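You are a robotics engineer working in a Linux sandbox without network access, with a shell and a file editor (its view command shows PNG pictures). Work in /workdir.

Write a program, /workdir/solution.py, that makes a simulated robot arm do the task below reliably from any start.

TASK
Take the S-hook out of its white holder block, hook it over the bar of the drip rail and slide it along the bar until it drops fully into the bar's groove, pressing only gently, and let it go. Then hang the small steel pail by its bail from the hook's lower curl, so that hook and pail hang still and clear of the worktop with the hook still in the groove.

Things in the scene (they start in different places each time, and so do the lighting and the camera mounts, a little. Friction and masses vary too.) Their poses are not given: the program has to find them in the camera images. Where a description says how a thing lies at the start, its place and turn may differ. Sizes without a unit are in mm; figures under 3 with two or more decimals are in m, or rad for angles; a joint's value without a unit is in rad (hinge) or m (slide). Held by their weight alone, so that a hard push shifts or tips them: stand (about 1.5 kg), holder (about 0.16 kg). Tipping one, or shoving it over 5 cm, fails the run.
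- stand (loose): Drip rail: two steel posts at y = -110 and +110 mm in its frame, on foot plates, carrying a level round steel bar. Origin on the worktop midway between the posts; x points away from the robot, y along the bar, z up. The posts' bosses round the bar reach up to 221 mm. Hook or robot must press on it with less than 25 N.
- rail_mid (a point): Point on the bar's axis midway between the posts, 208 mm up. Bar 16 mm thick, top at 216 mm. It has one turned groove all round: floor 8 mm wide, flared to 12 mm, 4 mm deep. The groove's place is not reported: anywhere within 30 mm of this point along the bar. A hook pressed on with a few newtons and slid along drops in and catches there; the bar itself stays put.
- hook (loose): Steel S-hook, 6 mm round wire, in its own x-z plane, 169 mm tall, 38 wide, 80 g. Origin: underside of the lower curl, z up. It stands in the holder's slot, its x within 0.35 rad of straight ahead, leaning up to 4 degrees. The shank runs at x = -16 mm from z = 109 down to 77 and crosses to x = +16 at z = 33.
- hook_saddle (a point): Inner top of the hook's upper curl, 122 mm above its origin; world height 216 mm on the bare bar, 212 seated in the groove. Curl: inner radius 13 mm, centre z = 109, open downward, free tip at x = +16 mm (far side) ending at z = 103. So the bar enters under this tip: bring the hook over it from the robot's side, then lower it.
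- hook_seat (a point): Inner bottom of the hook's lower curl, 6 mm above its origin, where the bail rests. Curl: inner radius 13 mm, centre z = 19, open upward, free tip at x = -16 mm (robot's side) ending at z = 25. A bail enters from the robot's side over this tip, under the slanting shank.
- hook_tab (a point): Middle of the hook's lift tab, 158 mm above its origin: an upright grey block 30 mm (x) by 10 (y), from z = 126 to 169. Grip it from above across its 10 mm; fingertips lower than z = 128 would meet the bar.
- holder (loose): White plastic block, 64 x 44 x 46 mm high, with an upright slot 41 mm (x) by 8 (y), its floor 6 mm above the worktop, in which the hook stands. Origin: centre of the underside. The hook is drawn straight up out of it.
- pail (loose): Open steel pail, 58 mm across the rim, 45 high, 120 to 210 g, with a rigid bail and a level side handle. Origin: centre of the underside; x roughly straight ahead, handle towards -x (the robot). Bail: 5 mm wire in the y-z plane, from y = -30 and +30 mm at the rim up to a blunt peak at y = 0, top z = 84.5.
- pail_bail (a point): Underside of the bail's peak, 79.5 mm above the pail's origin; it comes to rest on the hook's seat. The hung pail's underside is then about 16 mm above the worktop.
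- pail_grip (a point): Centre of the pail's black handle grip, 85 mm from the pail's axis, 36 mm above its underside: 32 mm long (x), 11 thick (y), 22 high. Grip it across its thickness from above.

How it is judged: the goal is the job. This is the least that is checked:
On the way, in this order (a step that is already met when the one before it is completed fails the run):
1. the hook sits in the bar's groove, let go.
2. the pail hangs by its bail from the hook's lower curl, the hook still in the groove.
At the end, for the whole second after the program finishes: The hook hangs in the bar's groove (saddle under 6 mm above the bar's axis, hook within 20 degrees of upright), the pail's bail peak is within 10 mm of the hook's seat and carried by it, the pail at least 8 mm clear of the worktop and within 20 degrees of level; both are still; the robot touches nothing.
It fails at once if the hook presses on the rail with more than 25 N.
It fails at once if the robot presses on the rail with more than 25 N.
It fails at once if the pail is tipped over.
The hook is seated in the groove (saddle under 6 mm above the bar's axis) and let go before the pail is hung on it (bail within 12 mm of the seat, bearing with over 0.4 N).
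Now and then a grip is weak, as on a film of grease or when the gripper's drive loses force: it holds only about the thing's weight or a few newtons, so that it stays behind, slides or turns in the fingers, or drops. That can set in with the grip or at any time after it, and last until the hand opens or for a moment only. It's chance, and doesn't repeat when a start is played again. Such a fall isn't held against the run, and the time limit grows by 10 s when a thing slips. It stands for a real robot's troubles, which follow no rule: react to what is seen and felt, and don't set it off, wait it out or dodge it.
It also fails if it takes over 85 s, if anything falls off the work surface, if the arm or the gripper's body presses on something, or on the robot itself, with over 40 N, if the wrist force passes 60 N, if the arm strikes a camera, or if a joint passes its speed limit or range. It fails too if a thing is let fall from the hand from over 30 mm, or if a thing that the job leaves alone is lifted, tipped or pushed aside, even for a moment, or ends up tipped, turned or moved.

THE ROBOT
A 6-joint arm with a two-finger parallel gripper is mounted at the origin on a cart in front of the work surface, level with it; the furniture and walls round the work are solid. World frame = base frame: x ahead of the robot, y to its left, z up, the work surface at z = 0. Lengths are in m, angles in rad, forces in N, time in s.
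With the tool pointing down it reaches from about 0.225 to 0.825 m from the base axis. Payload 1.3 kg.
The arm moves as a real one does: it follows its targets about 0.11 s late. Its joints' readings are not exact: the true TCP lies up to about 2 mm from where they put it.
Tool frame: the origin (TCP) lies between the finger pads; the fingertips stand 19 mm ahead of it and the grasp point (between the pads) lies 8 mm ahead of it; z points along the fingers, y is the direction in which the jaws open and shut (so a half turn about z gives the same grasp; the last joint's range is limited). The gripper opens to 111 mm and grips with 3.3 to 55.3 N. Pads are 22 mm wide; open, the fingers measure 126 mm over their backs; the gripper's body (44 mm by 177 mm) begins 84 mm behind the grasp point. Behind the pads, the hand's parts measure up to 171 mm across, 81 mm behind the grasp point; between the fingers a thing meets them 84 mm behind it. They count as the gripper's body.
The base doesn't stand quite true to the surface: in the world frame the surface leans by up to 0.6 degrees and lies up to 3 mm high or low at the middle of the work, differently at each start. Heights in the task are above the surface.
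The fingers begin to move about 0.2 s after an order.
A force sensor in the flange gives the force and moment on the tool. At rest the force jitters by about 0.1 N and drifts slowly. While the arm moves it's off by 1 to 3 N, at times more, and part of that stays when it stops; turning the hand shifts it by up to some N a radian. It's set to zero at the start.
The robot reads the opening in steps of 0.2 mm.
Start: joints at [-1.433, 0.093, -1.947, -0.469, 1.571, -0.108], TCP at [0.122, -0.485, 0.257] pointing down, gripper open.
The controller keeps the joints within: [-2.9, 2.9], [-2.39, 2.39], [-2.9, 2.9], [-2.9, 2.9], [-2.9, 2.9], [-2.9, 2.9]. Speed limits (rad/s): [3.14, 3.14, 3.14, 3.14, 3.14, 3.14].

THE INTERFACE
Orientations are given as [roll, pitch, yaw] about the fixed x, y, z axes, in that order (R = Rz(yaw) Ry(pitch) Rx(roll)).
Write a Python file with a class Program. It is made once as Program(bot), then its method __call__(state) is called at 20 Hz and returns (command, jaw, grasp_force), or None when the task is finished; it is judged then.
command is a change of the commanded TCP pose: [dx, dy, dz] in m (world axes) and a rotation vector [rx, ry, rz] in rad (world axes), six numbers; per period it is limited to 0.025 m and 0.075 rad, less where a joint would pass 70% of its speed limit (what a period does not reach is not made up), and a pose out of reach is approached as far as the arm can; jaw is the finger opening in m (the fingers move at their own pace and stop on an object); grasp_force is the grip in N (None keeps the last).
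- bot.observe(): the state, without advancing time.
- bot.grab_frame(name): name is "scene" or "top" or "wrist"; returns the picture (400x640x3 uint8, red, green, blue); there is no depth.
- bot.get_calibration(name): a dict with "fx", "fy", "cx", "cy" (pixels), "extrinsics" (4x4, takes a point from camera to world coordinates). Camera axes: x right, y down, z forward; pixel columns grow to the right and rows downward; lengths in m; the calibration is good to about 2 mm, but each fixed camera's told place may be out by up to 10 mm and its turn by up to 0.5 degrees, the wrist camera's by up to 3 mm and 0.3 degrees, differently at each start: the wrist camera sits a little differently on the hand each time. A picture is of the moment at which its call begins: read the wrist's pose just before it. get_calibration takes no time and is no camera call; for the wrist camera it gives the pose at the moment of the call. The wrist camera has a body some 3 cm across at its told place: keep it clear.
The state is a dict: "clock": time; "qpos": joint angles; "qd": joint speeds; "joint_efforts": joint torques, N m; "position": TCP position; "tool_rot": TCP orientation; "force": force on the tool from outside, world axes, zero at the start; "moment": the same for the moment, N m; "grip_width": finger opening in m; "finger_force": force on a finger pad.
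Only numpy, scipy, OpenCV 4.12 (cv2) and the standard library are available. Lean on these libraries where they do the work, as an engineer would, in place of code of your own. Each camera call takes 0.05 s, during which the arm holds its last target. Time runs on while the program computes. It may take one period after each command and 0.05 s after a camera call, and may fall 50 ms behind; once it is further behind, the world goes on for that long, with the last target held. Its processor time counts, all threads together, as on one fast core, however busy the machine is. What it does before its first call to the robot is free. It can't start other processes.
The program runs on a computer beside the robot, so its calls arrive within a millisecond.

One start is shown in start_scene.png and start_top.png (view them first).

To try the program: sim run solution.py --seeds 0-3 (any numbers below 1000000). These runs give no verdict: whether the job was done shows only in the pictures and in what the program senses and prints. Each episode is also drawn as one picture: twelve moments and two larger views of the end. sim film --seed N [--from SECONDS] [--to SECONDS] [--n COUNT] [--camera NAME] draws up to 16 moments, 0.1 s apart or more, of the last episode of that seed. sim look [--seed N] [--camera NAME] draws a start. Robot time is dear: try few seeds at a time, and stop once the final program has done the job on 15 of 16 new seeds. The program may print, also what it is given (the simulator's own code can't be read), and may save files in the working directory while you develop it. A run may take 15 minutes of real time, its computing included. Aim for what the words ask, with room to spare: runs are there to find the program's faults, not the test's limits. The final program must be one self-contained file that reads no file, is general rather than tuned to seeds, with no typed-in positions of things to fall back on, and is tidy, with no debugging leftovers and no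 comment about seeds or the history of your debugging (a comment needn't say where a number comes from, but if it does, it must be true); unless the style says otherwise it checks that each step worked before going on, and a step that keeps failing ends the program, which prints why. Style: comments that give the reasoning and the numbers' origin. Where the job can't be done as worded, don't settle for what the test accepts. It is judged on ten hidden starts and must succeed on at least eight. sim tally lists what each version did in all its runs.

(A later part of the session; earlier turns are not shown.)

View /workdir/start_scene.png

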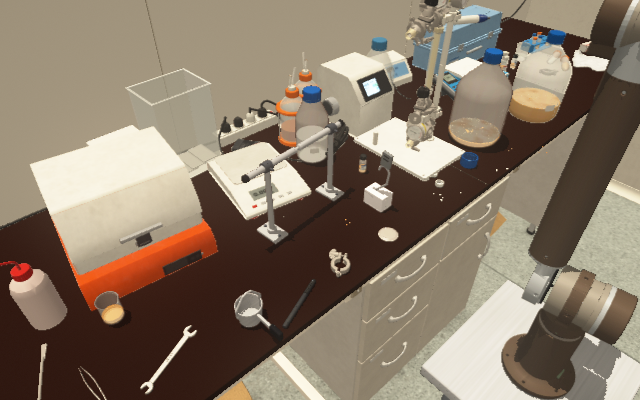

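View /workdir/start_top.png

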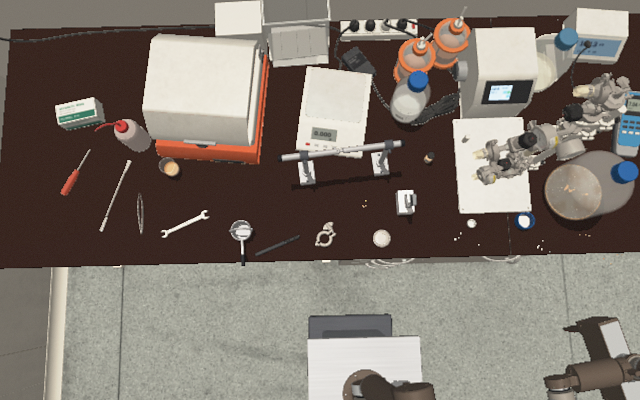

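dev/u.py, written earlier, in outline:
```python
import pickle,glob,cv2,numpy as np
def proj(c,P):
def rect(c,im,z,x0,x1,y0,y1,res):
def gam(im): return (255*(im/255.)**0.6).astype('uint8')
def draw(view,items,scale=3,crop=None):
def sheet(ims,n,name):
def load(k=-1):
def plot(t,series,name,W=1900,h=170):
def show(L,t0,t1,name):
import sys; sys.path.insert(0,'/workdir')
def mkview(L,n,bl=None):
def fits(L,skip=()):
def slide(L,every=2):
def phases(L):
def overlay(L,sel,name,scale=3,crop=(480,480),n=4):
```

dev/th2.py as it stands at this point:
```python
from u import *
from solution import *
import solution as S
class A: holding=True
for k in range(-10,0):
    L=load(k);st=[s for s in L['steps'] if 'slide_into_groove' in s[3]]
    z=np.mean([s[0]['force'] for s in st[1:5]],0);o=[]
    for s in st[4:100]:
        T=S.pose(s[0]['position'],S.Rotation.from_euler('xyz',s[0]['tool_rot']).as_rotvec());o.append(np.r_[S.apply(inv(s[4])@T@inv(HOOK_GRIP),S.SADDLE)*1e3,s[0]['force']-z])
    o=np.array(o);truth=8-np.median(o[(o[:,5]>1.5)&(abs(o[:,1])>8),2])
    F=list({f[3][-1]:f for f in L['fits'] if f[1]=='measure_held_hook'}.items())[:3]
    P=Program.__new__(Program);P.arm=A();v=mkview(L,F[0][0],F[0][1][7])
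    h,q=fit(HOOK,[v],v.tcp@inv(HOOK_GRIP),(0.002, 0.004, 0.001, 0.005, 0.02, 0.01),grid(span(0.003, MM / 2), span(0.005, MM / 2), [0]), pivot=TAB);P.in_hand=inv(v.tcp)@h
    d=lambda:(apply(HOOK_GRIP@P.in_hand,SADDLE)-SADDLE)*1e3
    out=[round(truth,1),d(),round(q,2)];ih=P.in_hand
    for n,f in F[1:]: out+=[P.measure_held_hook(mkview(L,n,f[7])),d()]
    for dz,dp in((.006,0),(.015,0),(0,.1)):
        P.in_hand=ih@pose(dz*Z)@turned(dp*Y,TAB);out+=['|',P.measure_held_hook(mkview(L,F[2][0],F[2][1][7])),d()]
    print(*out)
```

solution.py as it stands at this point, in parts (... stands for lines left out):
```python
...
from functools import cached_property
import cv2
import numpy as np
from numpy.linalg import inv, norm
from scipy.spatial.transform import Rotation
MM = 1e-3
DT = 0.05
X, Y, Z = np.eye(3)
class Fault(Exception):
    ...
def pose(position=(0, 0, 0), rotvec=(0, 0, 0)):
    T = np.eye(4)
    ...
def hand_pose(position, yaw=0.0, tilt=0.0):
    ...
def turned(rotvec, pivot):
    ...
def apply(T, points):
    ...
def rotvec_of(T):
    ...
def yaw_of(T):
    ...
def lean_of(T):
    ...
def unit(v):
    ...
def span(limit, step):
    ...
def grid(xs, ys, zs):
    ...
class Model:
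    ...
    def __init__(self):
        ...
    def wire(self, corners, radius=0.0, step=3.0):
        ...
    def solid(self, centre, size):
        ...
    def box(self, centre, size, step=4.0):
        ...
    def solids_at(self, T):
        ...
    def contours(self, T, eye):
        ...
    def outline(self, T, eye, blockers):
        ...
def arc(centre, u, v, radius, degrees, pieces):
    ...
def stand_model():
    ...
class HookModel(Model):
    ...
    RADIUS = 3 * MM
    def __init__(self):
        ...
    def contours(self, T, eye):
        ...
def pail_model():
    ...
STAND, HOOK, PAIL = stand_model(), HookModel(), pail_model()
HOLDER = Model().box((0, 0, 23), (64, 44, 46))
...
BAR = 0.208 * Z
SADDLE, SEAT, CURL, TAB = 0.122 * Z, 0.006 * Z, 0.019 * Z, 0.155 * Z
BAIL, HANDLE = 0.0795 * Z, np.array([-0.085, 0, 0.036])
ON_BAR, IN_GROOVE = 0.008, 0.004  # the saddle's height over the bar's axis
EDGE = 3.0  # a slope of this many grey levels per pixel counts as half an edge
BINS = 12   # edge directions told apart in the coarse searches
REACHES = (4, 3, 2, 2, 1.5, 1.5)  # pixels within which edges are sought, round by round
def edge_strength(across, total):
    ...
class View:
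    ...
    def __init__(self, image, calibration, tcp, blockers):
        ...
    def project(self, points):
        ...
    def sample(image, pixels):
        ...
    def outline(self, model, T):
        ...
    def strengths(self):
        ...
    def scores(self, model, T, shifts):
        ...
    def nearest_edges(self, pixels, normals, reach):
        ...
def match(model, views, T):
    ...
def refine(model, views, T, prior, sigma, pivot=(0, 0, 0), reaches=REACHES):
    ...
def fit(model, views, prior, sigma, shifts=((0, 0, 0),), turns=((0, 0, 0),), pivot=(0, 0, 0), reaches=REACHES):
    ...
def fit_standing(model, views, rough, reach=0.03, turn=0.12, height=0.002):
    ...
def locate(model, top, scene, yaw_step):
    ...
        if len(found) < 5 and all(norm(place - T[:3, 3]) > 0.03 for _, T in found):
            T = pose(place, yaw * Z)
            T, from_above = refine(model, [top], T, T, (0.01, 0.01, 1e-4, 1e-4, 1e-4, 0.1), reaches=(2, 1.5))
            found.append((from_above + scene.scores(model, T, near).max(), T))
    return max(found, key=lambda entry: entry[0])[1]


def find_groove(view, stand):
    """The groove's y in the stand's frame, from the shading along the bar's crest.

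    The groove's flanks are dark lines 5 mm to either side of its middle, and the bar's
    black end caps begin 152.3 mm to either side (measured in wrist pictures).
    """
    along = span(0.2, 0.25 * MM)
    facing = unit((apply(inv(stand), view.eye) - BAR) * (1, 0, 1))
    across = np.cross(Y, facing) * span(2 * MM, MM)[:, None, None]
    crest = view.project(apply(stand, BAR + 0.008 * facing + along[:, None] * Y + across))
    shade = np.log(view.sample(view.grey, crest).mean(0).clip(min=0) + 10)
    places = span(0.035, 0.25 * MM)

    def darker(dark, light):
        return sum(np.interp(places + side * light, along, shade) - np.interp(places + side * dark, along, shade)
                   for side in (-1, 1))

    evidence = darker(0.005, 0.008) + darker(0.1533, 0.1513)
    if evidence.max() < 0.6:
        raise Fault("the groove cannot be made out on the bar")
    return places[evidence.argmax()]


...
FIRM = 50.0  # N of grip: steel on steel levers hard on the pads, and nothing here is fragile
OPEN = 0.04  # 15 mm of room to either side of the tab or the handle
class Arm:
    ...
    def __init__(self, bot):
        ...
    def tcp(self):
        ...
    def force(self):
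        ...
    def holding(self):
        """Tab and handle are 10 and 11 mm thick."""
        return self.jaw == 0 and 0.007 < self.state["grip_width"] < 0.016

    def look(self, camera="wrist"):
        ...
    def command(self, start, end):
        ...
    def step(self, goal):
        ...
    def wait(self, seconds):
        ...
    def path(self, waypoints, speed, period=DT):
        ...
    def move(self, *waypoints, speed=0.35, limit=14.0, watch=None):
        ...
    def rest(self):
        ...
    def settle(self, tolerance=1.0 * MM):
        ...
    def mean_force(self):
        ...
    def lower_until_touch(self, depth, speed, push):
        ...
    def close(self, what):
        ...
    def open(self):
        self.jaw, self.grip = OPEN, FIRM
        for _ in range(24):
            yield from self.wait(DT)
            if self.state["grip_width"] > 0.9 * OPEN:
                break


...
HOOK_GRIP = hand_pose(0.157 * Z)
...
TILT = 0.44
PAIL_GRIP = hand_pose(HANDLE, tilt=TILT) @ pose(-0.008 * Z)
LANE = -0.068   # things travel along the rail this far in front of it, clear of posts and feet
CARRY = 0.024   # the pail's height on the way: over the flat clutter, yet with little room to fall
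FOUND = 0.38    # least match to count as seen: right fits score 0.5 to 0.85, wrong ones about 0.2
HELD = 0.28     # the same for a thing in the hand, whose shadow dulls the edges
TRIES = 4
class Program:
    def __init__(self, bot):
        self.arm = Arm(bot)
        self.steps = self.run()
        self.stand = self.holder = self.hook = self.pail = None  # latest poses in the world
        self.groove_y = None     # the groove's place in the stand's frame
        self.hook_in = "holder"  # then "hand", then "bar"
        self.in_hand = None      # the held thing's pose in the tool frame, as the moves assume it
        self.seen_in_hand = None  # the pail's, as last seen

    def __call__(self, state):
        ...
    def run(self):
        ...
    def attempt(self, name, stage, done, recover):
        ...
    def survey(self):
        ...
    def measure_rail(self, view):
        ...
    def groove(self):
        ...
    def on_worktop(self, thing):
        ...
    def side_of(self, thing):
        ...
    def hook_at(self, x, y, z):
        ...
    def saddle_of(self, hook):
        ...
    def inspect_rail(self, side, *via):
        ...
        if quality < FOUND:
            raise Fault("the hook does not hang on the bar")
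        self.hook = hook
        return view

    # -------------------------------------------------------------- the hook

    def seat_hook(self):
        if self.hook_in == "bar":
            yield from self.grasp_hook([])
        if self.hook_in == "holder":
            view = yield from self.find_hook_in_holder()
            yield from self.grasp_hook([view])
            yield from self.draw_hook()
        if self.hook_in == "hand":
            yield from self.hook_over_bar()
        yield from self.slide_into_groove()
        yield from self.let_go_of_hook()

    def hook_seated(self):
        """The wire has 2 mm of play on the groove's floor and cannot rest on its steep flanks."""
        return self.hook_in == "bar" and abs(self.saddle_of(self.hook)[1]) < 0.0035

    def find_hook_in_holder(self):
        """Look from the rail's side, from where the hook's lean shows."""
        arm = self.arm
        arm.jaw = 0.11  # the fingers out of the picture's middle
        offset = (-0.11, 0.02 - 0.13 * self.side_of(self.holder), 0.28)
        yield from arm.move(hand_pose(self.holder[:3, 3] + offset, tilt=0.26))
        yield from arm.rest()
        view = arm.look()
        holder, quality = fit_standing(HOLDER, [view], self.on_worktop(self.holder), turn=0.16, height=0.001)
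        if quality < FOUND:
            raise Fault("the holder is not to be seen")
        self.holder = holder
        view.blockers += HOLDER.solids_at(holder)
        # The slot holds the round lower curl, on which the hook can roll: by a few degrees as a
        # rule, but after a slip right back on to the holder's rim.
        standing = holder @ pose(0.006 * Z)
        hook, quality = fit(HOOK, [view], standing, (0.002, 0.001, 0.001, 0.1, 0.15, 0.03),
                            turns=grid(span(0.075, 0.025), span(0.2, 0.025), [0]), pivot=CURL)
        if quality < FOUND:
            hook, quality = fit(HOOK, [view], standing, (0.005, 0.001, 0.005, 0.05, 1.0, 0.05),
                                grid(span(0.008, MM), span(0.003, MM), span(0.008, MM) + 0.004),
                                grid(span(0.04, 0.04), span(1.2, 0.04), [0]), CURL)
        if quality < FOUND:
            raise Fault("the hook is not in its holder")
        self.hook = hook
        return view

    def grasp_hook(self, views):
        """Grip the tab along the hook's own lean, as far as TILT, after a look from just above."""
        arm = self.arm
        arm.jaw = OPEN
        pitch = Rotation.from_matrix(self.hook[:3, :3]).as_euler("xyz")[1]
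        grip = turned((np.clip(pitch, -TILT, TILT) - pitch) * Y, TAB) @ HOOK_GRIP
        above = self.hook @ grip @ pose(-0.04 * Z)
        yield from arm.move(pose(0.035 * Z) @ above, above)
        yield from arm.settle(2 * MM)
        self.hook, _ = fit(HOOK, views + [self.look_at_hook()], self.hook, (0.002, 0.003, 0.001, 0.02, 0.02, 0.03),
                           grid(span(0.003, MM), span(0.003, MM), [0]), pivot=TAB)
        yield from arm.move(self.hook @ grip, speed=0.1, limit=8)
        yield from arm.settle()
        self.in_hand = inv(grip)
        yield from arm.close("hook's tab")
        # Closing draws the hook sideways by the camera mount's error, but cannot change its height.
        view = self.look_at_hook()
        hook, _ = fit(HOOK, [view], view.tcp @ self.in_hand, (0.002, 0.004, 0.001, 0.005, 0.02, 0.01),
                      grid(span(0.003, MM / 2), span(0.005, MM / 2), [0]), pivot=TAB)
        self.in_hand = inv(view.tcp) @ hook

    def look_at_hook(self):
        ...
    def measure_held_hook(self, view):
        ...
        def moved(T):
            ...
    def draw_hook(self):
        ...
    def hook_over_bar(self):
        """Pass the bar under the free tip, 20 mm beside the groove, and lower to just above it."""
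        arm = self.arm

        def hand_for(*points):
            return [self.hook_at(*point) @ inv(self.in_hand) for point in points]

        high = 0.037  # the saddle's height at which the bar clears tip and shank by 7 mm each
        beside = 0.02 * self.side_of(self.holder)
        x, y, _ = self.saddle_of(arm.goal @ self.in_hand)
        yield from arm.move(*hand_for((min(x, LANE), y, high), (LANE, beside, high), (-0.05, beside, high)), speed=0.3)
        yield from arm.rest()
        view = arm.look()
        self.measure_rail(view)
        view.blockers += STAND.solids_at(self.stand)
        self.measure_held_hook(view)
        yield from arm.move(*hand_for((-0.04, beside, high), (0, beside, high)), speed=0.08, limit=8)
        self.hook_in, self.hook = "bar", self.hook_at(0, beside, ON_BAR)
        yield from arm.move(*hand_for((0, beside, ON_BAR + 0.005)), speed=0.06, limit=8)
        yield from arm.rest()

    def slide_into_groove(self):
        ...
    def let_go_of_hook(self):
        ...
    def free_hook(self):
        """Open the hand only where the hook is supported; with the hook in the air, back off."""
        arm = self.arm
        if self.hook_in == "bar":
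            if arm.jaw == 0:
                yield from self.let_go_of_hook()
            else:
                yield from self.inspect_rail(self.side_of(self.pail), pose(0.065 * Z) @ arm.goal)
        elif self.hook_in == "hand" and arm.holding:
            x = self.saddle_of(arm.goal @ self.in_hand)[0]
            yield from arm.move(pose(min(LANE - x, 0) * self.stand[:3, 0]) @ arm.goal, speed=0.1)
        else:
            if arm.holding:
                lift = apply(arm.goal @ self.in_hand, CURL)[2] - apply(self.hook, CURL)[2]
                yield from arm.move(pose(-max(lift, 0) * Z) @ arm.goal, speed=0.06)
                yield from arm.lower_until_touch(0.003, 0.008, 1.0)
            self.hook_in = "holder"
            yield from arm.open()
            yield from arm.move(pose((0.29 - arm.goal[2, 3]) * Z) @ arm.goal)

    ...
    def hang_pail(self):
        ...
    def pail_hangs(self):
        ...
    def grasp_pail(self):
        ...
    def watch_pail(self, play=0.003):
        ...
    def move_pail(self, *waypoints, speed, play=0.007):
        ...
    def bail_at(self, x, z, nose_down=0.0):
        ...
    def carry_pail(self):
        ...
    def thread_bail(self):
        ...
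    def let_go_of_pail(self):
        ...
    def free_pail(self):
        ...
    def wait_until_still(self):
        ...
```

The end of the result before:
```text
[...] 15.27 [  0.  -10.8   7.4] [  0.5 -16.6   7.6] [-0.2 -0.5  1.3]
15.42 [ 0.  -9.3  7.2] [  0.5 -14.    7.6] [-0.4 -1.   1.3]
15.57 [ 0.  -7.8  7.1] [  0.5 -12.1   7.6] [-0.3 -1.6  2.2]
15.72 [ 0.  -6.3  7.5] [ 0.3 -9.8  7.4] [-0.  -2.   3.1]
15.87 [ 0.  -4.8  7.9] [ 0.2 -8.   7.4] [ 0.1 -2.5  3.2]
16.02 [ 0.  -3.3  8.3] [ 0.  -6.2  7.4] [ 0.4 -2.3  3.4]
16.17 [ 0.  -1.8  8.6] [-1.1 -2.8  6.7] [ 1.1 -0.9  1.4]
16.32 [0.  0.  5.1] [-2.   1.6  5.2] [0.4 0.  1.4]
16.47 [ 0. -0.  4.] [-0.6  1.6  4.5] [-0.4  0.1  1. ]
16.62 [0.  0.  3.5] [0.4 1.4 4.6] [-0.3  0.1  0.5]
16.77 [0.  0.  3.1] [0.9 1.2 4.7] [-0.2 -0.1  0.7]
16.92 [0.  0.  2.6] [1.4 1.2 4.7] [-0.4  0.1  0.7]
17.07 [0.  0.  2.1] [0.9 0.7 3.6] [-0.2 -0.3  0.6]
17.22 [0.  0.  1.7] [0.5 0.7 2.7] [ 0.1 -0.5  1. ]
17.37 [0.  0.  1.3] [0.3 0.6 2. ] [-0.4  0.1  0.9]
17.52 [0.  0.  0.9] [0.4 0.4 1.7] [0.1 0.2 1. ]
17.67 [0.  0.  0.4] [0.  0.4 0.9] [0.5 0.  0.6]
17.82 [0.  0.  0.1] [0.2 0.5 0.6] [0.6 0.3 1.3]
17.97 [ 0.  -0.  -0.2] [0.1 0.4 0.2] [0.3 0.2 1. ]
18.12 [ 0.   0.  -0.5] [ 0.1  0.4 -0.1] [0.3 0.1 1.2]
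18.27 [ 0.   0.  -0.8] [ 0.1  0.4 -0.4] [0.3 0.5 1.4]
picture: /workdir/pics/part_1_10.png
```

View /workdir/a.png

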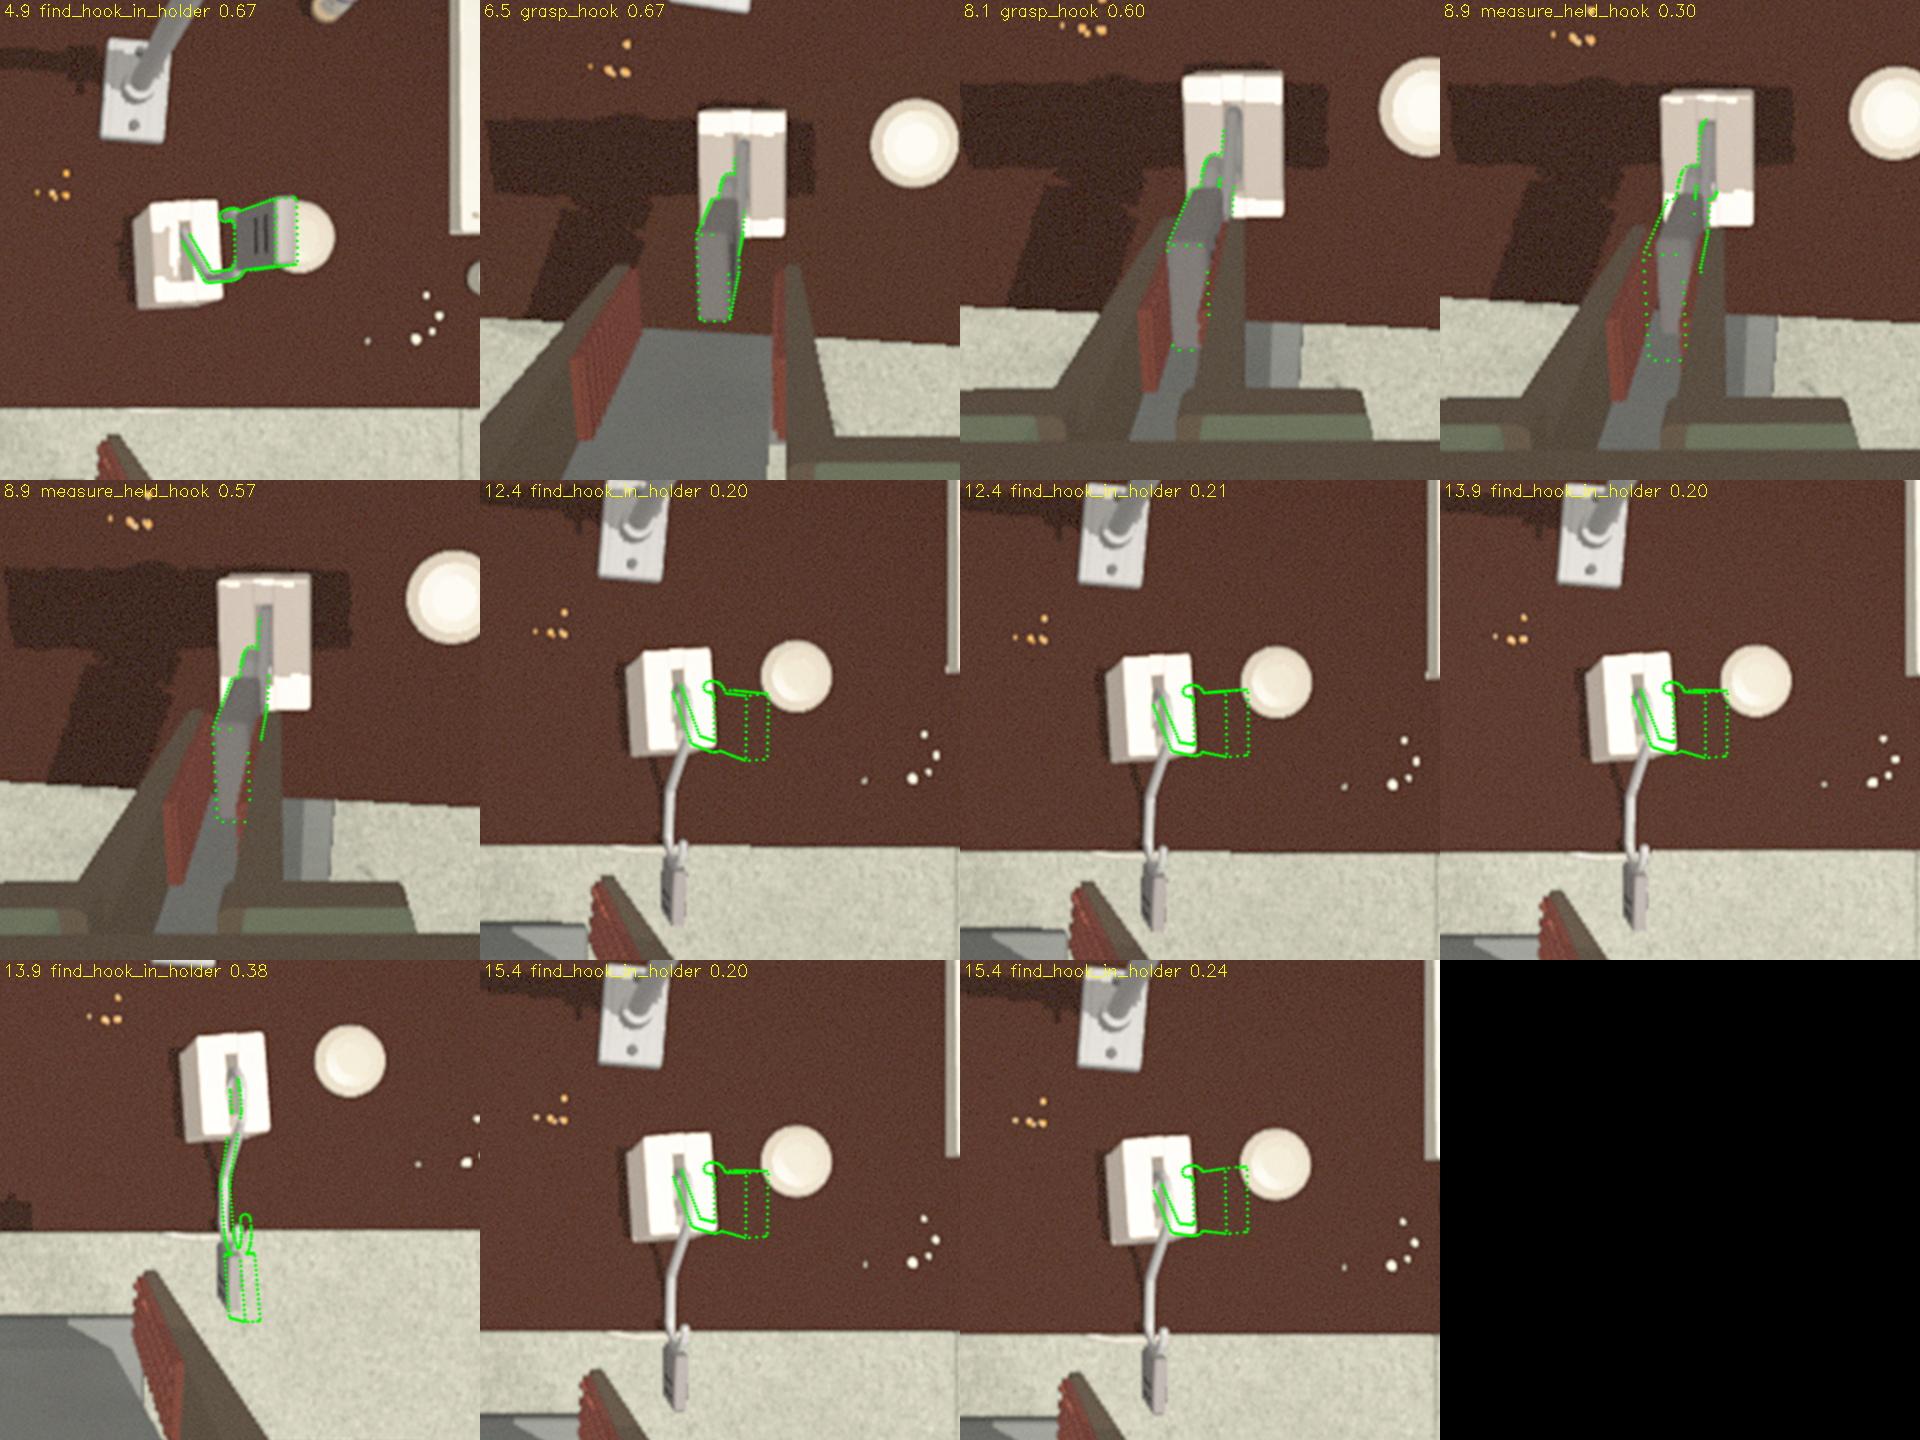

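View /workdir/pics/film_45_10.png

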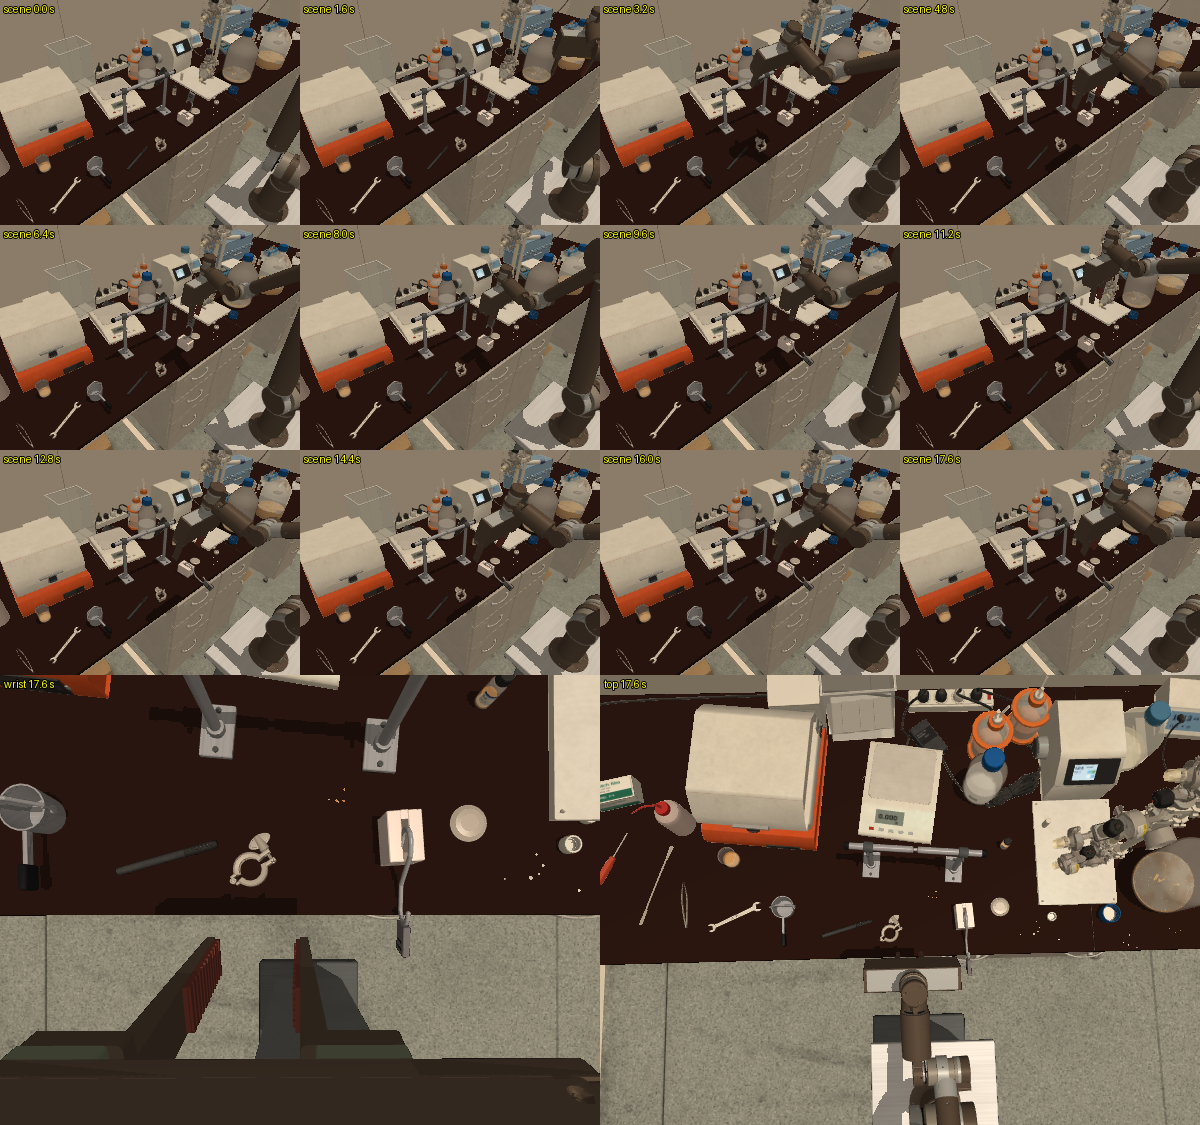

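```bash
cd /workdir; . dev/t.sh; t drop 9-11 "('hook_over_bar',0.6,0.03,3.3,0.4)"; cd dev; cat > tq.py <<'E'
from u import *
from solution import *
import time
L=load('0941.63');H=[f for f in L['fits'] if f[2]=='HOLDER'][1];v=mkview(L,7);v.blockers+=HOLDER.solids_at(H[4]);st=H[4]@pose(.006*Z)
t=time.time()
T,q=fit(HOOK,[v],st@turned(-1.6*Y,CURL),(.005,.002,.01,.05,.3,.05),grid(span(.012,MM)+.01,span(.003,MM),span(.006,MM)),grid(span(.04,.04),span(.4,.025),span(.04,.04)),CURL)
print(q,time.time()-t,apply(inv(H[4])@T,[CURL,TAB])*1e3,np.degrees(rotvec_of(inv(H[4])@T)))
ims=[draw(v,[(HOOK,T)],1)]
for k in (-3,-2,-1):
    L=load(k);ims.append(gam(mkview(L,len(L['views'])-1).image)[...,::-1])
sheet(ims,2,'../a.png')
E
python3 tq.py; cd ..; python3 -c "
import cv2,glob,numpy as np,os
F=sorted(glob.glob('pics/film_*'),key=os.path.getmtime)[-3:];print(F)
cv2.imwrite('b.png',np.hstack([cv2.imread(f)[675:,600:] for f in F]))"
```

View /workdir/a.png

View /workdir/b.png

```text
[drop] seed 9: ran (20.7 s, 1.75 s of it while the program computed)
[drop]   peaks (forces smoothed over 0.04 s; joint_speed as a share of its limit): {'wrist_N': 3.07, 'joint_speed': 0.34}
[drop]   printed:
[drop]     tamper at 11.7667
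[drop]     At 13.3 s, trying to seat the hook: the hook has slipped out of the fingers.
[drop]     At 15.5 s, trying to seat the hook: the hook is not in its holder.
[drop]     At 17.0 s, trying to seat the hook: the hook is not in its holder.
[drop]     At 18.5 s, trying to seat the hook: the hook is not in its holder.
[drop]     Stopped: could not seat the hook in 4 tries.
[drop]     log 1590.25
[drop] seed 10: ran (18.61 s, 1.96 s of it while the program computed)
[drop]   peaks (forces smoothed over 0.04 s; joint_speed as a share of its limit): {'wrist_N': 2.75, 'joint_speed': 0.39}
[drop]   printed:
[drop]     tamper at 10.3083
[drop]     At 11.2 s, trying to seat the hook: the hook has slipped out of the fingers.
[drop]     At 13.4 s, trying to seat the hook: the hook is not in its holder.
[drop]     At 14.9 s, trying to seat the hook: the hook is not in its holder.
[drop]     At 16.4 s, trying to seat the hook: the hook is not in its holder.
[drop]     Stopped: could not seat the hook in 4 tries.
[drop]     log 1581.66
[drop] seed 11: ran (18.49 s, 1.69 s of it while the program computed)
[drop]   peaks (forces smoothed over 0.04 s; joint_speed as a share of its limit): {'wrist_N': 2.98, 'joint_speed': 0.4}
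[drop]   printed:
[drop]     tamper at 10.075
[drop]     At 11.3 s, trying to seat the hook: the hook has slipped out of the fingers.
[drop]     At 13.3 s, trying to seat the hook: the hook is not in its holder.
[drop]     At 14.8 s, trying to seat the hook: the hook is not in its holder.
[drop]     At 16.3 s, trying to seat the hook: the hook is not in its holder.
[drop]     Stopped: could not seat the hook in 4 tries.
[drop]     log 1585.72
[drop] seed 9 drawn, picture: /workdir/pics/film_51_9.png
[drop] seed 10 drawn, picture: /workdir/pics/film_51_10.png
[drop] seed 11 drawn, picture: /workdir/pics/film_51_11.png
[drop] 3 run
0.6646865217835304 0.9655153751373291 [[  -7.3   -4.4   33.9]
 [-136.6   -3.3   -8.4]] [  -1.1 -108.1    0.2]
['pics/film_51_9.png', 'pics/film_51_10.png', 'pics/film_51_11.png']
```

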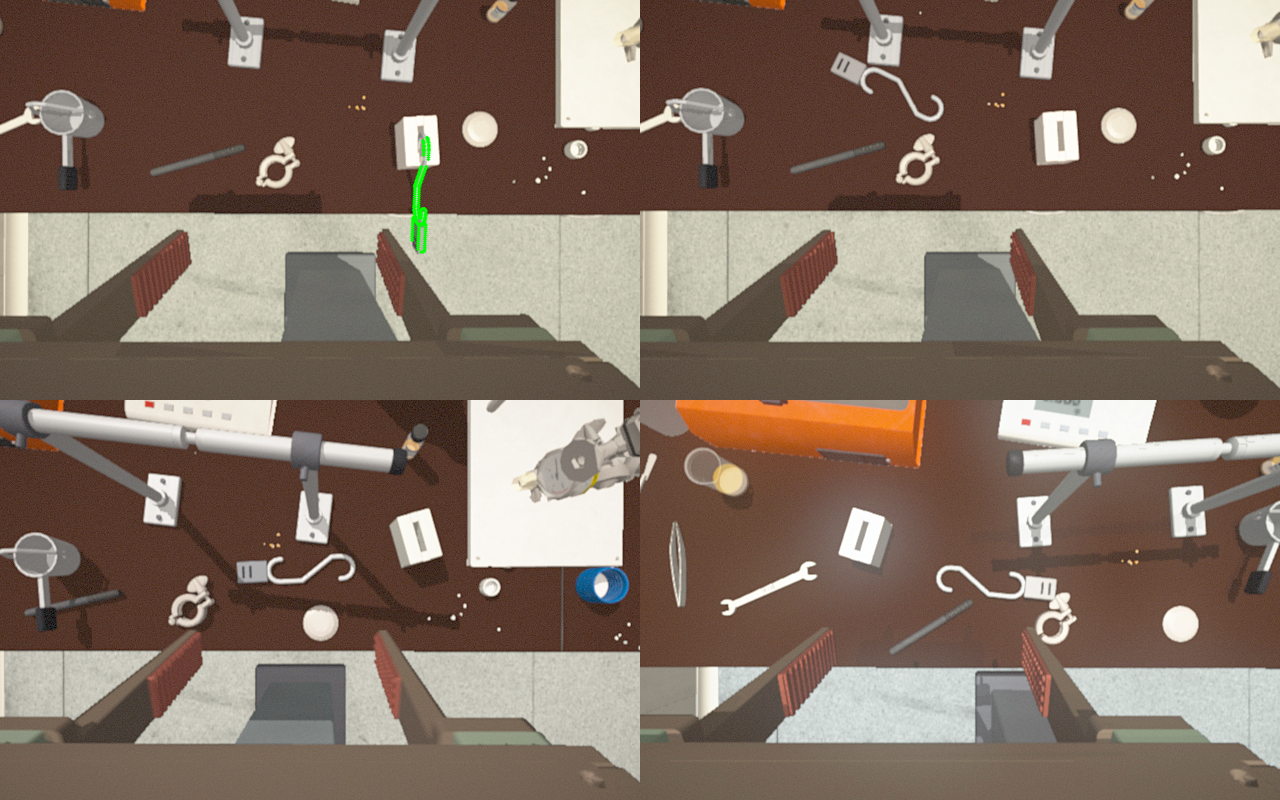

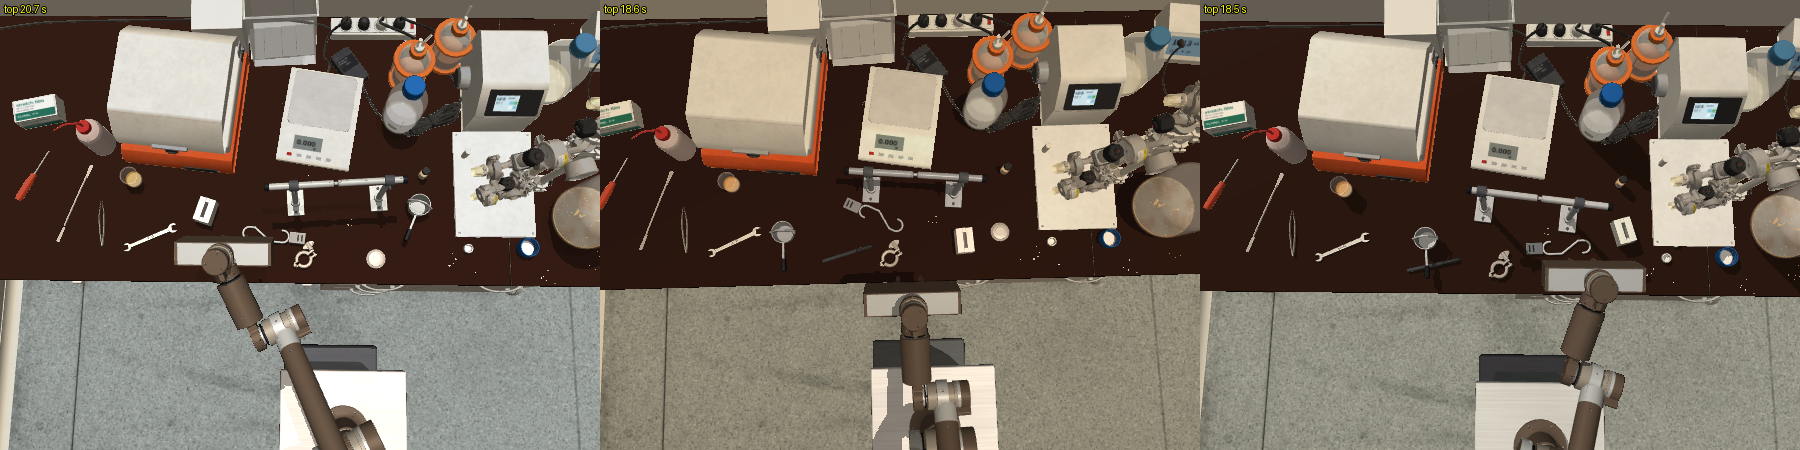

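```bash
cd /workdir; python3 - <<'E'
s=open('solution.py').read()
def rep(a,b):
    global s
    assert s.count(a)==1,(s.count(a),a)
    s=s.replace(a,b)
def between(a,b,new):
    global s
    i=s.index(a);j=s.index(b,i) if b else len(s)
    s=s[:i]+new+s[j:]
rep('''        """Tab and handle are 10 and 11 mm thick."""
        return self.jaw == 0 and 0.007 < self.state["grip_width"] < 0.016''','''        """Tab and handle are 10 and 11 mm thick; a tab that lies flat is taken across its 30."""
        return self.jaw == 0 and 0.007 < self.state["grip_width"] < 0.034''')
rep('''        self.jaw, self.grip = OPEN, FIRM
        for _ in range(24):
            yield from self.wait(DT)
            if self.state["grip_width"] > 0.9 * OPEN:''','''        self.jaw, self.grip = max(OPEN, self.state["grip_width"] + 0.025), FIRM
        for _ in range(24):
            yield from self.wait(DT)
            if self.state["grip_width"] > 0.9 * self.jaw:''')
between('    def seat_hook','    def hook_seated','''    def seat_hook(self):
        arm = self.arm
        if self.hook_in == "holder":
            view = yield from self.find_hook()
            self.pinched = lean_of(self.hook) > 0.5
            if self.pinched:
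                yield from self.pick_up_fallen_hook()
            else:
                yield from self.grasp_hook([view])
                yield from self.draw_hook()
        if self.hook_in == "hand":
            yield from self.hook_over_bar()
            if self.pinched:  # too slight a hold to press with: leave it on the bar and grip anew
                yield from arm.lower_until_touch(0.007, 0.006, 1.0)
                yield from self.let_go_of_hook()
        if not arm.holding:
            yield from self.grasp_hook([])
        yield from self.slide_into_groove()
        yield from self.let_go_of_hook()

''')
rep('''        self.hook_in = "holder"  # then "hand", then "bar"
''','''        self.hook_in = "holder"  # (or fallen), then "hand", then "bar"
        self.pinched = False     # the hook was picked up by a corner after a fall
''')
rep("    def find_hook_in_holder(self):","    def find_hook(self):")
between("        # The slot holds the round lower curl","    def grasp_hook",'''        # The slot holds the round lower curl, on which the hook rolls by a few degrees.
        hook, quality = fit(HOOK, [view], holder @ pose(0.006 * Z), (0.002, 0.001, 0.001, 0.1, 0.15, 0.03),
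                            turns=grid(span(0.075, 0.025), span(0.2, 0.025), [0]), pivot=CURL)
        if quality < FOUND:
            hook, quality = find_fallen_hook(view, holder)
        if quality < FOUND:
            raise Fault("the hook is neither in its holder nor to be seen on the worktop")
        self.hook = hook
        return view

    def pick_up_fallen_hook(self):
        """Pinch the tab's end, lift, and ease the grip so that the hook's weight swings it upright."""
        arm = self.arm
        flat = abs(self.hook[2, 1]) > 0.7
        pinch = np.array([0 if flat else 0.011 * np.sign(self.hook[2, 0]), 0, 0.163])  # the uppermost 8 mm

        def hand_for(hook):
            # The pads cover only the tab's last 12 mm: a small patch resists the swing least.
            outward, point = unit(hook[:3, 2] * (1, 1, 0)), apply(hook, pinch)
            ahead = outward * np.sign(outward @ point)  # of the two headings, the one the wrist reaches
            return hand_pose(point + 0.005 * outward + 0.015 * Z, np.arctan2(ahead[1], ahead[0]))

        def in_front(hand, height):
            # Turned across the rail, the gripper's body reaches 89 mm towards it.
            x = apply(inv(self.stand), hand[:3, 3])[0]
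            return pose(min(-0.13 - x, 0) * self.stand[:3, 0] + (height - hand[2, 3]) * Z) @ hand

        hand = hand_for(self.hook)
        posts = apply(inv(hand) @ self.stand, [(0, -0.11, 0), (0, 0.11, 0)])
        x, y, _ = apply(inv(self.stand), hand[:3, 3])
        if (np.abs(posts[:, :2]) < (0.034, 0.1)).all(1).any() or (x > -0.04 and abs(y) < 0.24):
            raise Fault("the fallen hook lies too close to the rail for the hand")
        arm.jaw = 0.05 if flat else 0.03
        yield from arm.move(in_front(hand, 0.28), in_front(hand, hand[2, 3] + 0.025), pose(0.025 * Z) @ hand, speed=0.25)
        yield from arm.settle(2 * MM)
        self.hook, _ = fit(HOOK, [self.look_at_hook()], self.hook, (0.004, 0.002, 0.004, 0.03, 0.03, 0.03),
                           grid(span(0.004, MM), span(0.002, MM), span(0.004, MM)), pivot=TAB)
        yield from arm.move(pose(0.003 * Z) @ hand_for(self.hook), speed=0.06, limit=8)
        yield from arm.settle()
        yield from arm.lower_until_touch(0.004, 0.008, 1.5)
        self.in_hand = inv(arm.tcp) @ self.hook
        yield from arm.close("fallen hook's tab")
        self.hook_in = "hand"
        lifted = pose(0.03 * Z) @ arm.goal
        yield from arm.move(lifted, in_front(lifted, lifted[2, 3]), in_front(lifted, 0.27), speed=0.15)
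        for arm.grip in np.geomspace(16, 3.3, 40):  # slowly, so that it sinks rather than swings
            yield from arm.wait(DT)
        yield from arm.wait(0.5)
        arm.grip = FIRM
        yield from arm.wait(0.4)
        # It can only have turned about the jaws' axis; friction stops it short of upright.
        view = arm.look()
        hook = view.tcp @ self.in_hand
        down = np.cross(Z, hook[2, :3])  # in the hook's frame, the axis that turns it upright
        hook = hook @ turned(-unit(down) * lean_of(hook), pinch)
        hook, quality = fit(HOOK, [view], hook, (0.004, 0.004, 0.004, 0.2, 0.2, 0.05),
                            grid(span(0.005, MM), span(0.005, MM), span(0.006, 2 * MM)),
                            span(0.9, 0.02)[:, None] * unit(down), pinch)
        if not arm.holding or quality < HELD:
            raise Fault("the hook did not swing upright in the fingers")
        self.in_hand = inv(view.tcp) @ hook
        # Turn towards the rail by way of straight ahead: the last joint cannot pass the back.
        yield from arm.move(hand_pose(arm.goal[:3, 3], (yaw_of(arm.goal) + yaw_of(self.stand @ inv(self.in_hand))) / 2))

''')
rep('''        """Grip the tab along the hook's own lean, as far as TILT, after a look from just above."""''','''        """Grip the tab along the hook's own lean, after a second look from just above it."""''')
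rep('''        pitch = Rotation.from_matrix(self.hook[:3, :3]).as_euler("xyz")[1]
        grip = turned((np.clip(pitch, -TILT, TILT) - pitch) * Y, TAB) @ HOOK_GRIP
        above = self.hook @ grip @ pose(-0.04 * Z)
''','''        above = self.hook @ pose(0.04 * Z) @ HOOK_GRIP
''')
rep("self.hook @ grip, speed","self.hook @ HOOK_GRIP, speed")
rep("inv(grip)","inv(HOOK_GRIP)")
rep('''        x, y, _ = self.saddle_of(arm.goal @ self.in_hand)
        yield from arm.move(*hand_for(''','''        x, y, _ = self.saddle_of(arm.goal @ self.in_hand)
        if lean_of(self.in_hand @ pose(rotvec=np.pi * X)) > 0.9:
            raise Fault("the hook lies too far across the hand to be hung")
        yield from arm.move(*hand_for(''')
rep('''def find_groove(''','''def find_fallen_hook(view, holder):
    """A hook that has rolled over in its slot until it hangs on the holder's rim, or lies flat."""
    in_slot = holder @ pose(0.006 * Z)
    found = [fit(HOOK, [view], in_slot @ turned(way * 1.6 * Y, CURL), (0.005, 0.002, 0.01, 0.05, 0.3, 0.05),
                 grid(span(0.012, MM) - way * 0.01, span(0.003, MM), span(0.006, MM)),
                 grid([0], span(0.4, 0.025), span(0.04, 0.04)), CURL) for way in (-1, 1)]
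    if max(quality for _, quality in found) < 0.5:
        middle = 0.085 * Z
        for face in (-1, 1):
            # Within 0.3 m of the camera's foot to either side; the tab keeps the hook 4 mm up.
            lying = pose((view.eye[0] + 0.08, view.eye[1], holder[2, 3] + 0.004), face * np.pi / 2 * X) @ pose(-middle)
            shifts = grid(span(0.15, 0.003), [0], span(0.3, 0.003))
            rough, _ = fit(HOOK, [view], lying, (1, 0.002, 1, 0.03, 10, 0.03), shifts, span(np.pi, 0.06)[:, None] * Y, middle)
            found.append(refine(HOOK, [view], rough, rough, (0.005, 0.002, 0.005, 0.03, 0.1, 0.05), middle))
    return max(found, key=lambda entry: entry[1])


def find_groove(''')
rep('''                lift = apply(arm.goal @ self.in_hand, CURL)[2] - apply(self.hook, CURL)[2]
                yield from arm.move(pose(-max(lift, 0) * Z) @ arm.goal, speed=0.06)
                yield from arm.lower_until_touch(0.003, 0.008, 1.0)
''','''                # Stand it as it stood: from any further back it would roll over.
                yield from arm.move(pose(MM * Z) @ self.hook @ inv(self.in_hand), speed=0.05)
                yield from arm.lower_until_touch(0.004, 0.008, 1.0)
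''')
open('solution.py','w').write(s)
E
cat > dev/tq.py <<'E'
from u import *
from solution import *
import time
ims=[]
for k in ('0941.63','1590.25','1581.66','1585.72'):
    L=load(k);H=[f for f in L['fits'] if f[2]=='HOLDER'][-1];v=mkview(L,H[3][0]);v.blockers+=HOLDER.solids_at(H[4]);t=time.time()
    T,q=find_fallen_hook(v,H[4]);print(q,time.time()-t,apply(T,[CURL,TAB]).ravel()*1e3,T[2,:3]);ims.append(draw(v,[(HOOK,T)],3,(600,500)))
sheet(ims,4,'../a.png')
E
cd dev; OMP_NUM_THREADS=1 python3 tq.py
```

View /workdir/a.png

```text
0.641615666115276 0.7601134777069092 [458.8 -91.8  34.1 327.4 -98.4   0. ] [ 1.  -0.  -0.3]
0.8462605497738024 7.607991933822632 [498.8 246.9   5.4 484.3 111.7   8.9] [-0.  1.  0.]
0.8423952912720295 7.282882213592529 [515.8  87.1   3.8 574.7 209.7   5.3] [-0.  1.  0.]
0.860601259423393 6.9131128787994385 [ 489.6 -114.5   -0.7  482.2   21.3    2.3] [ 0. -1.  0.]
```

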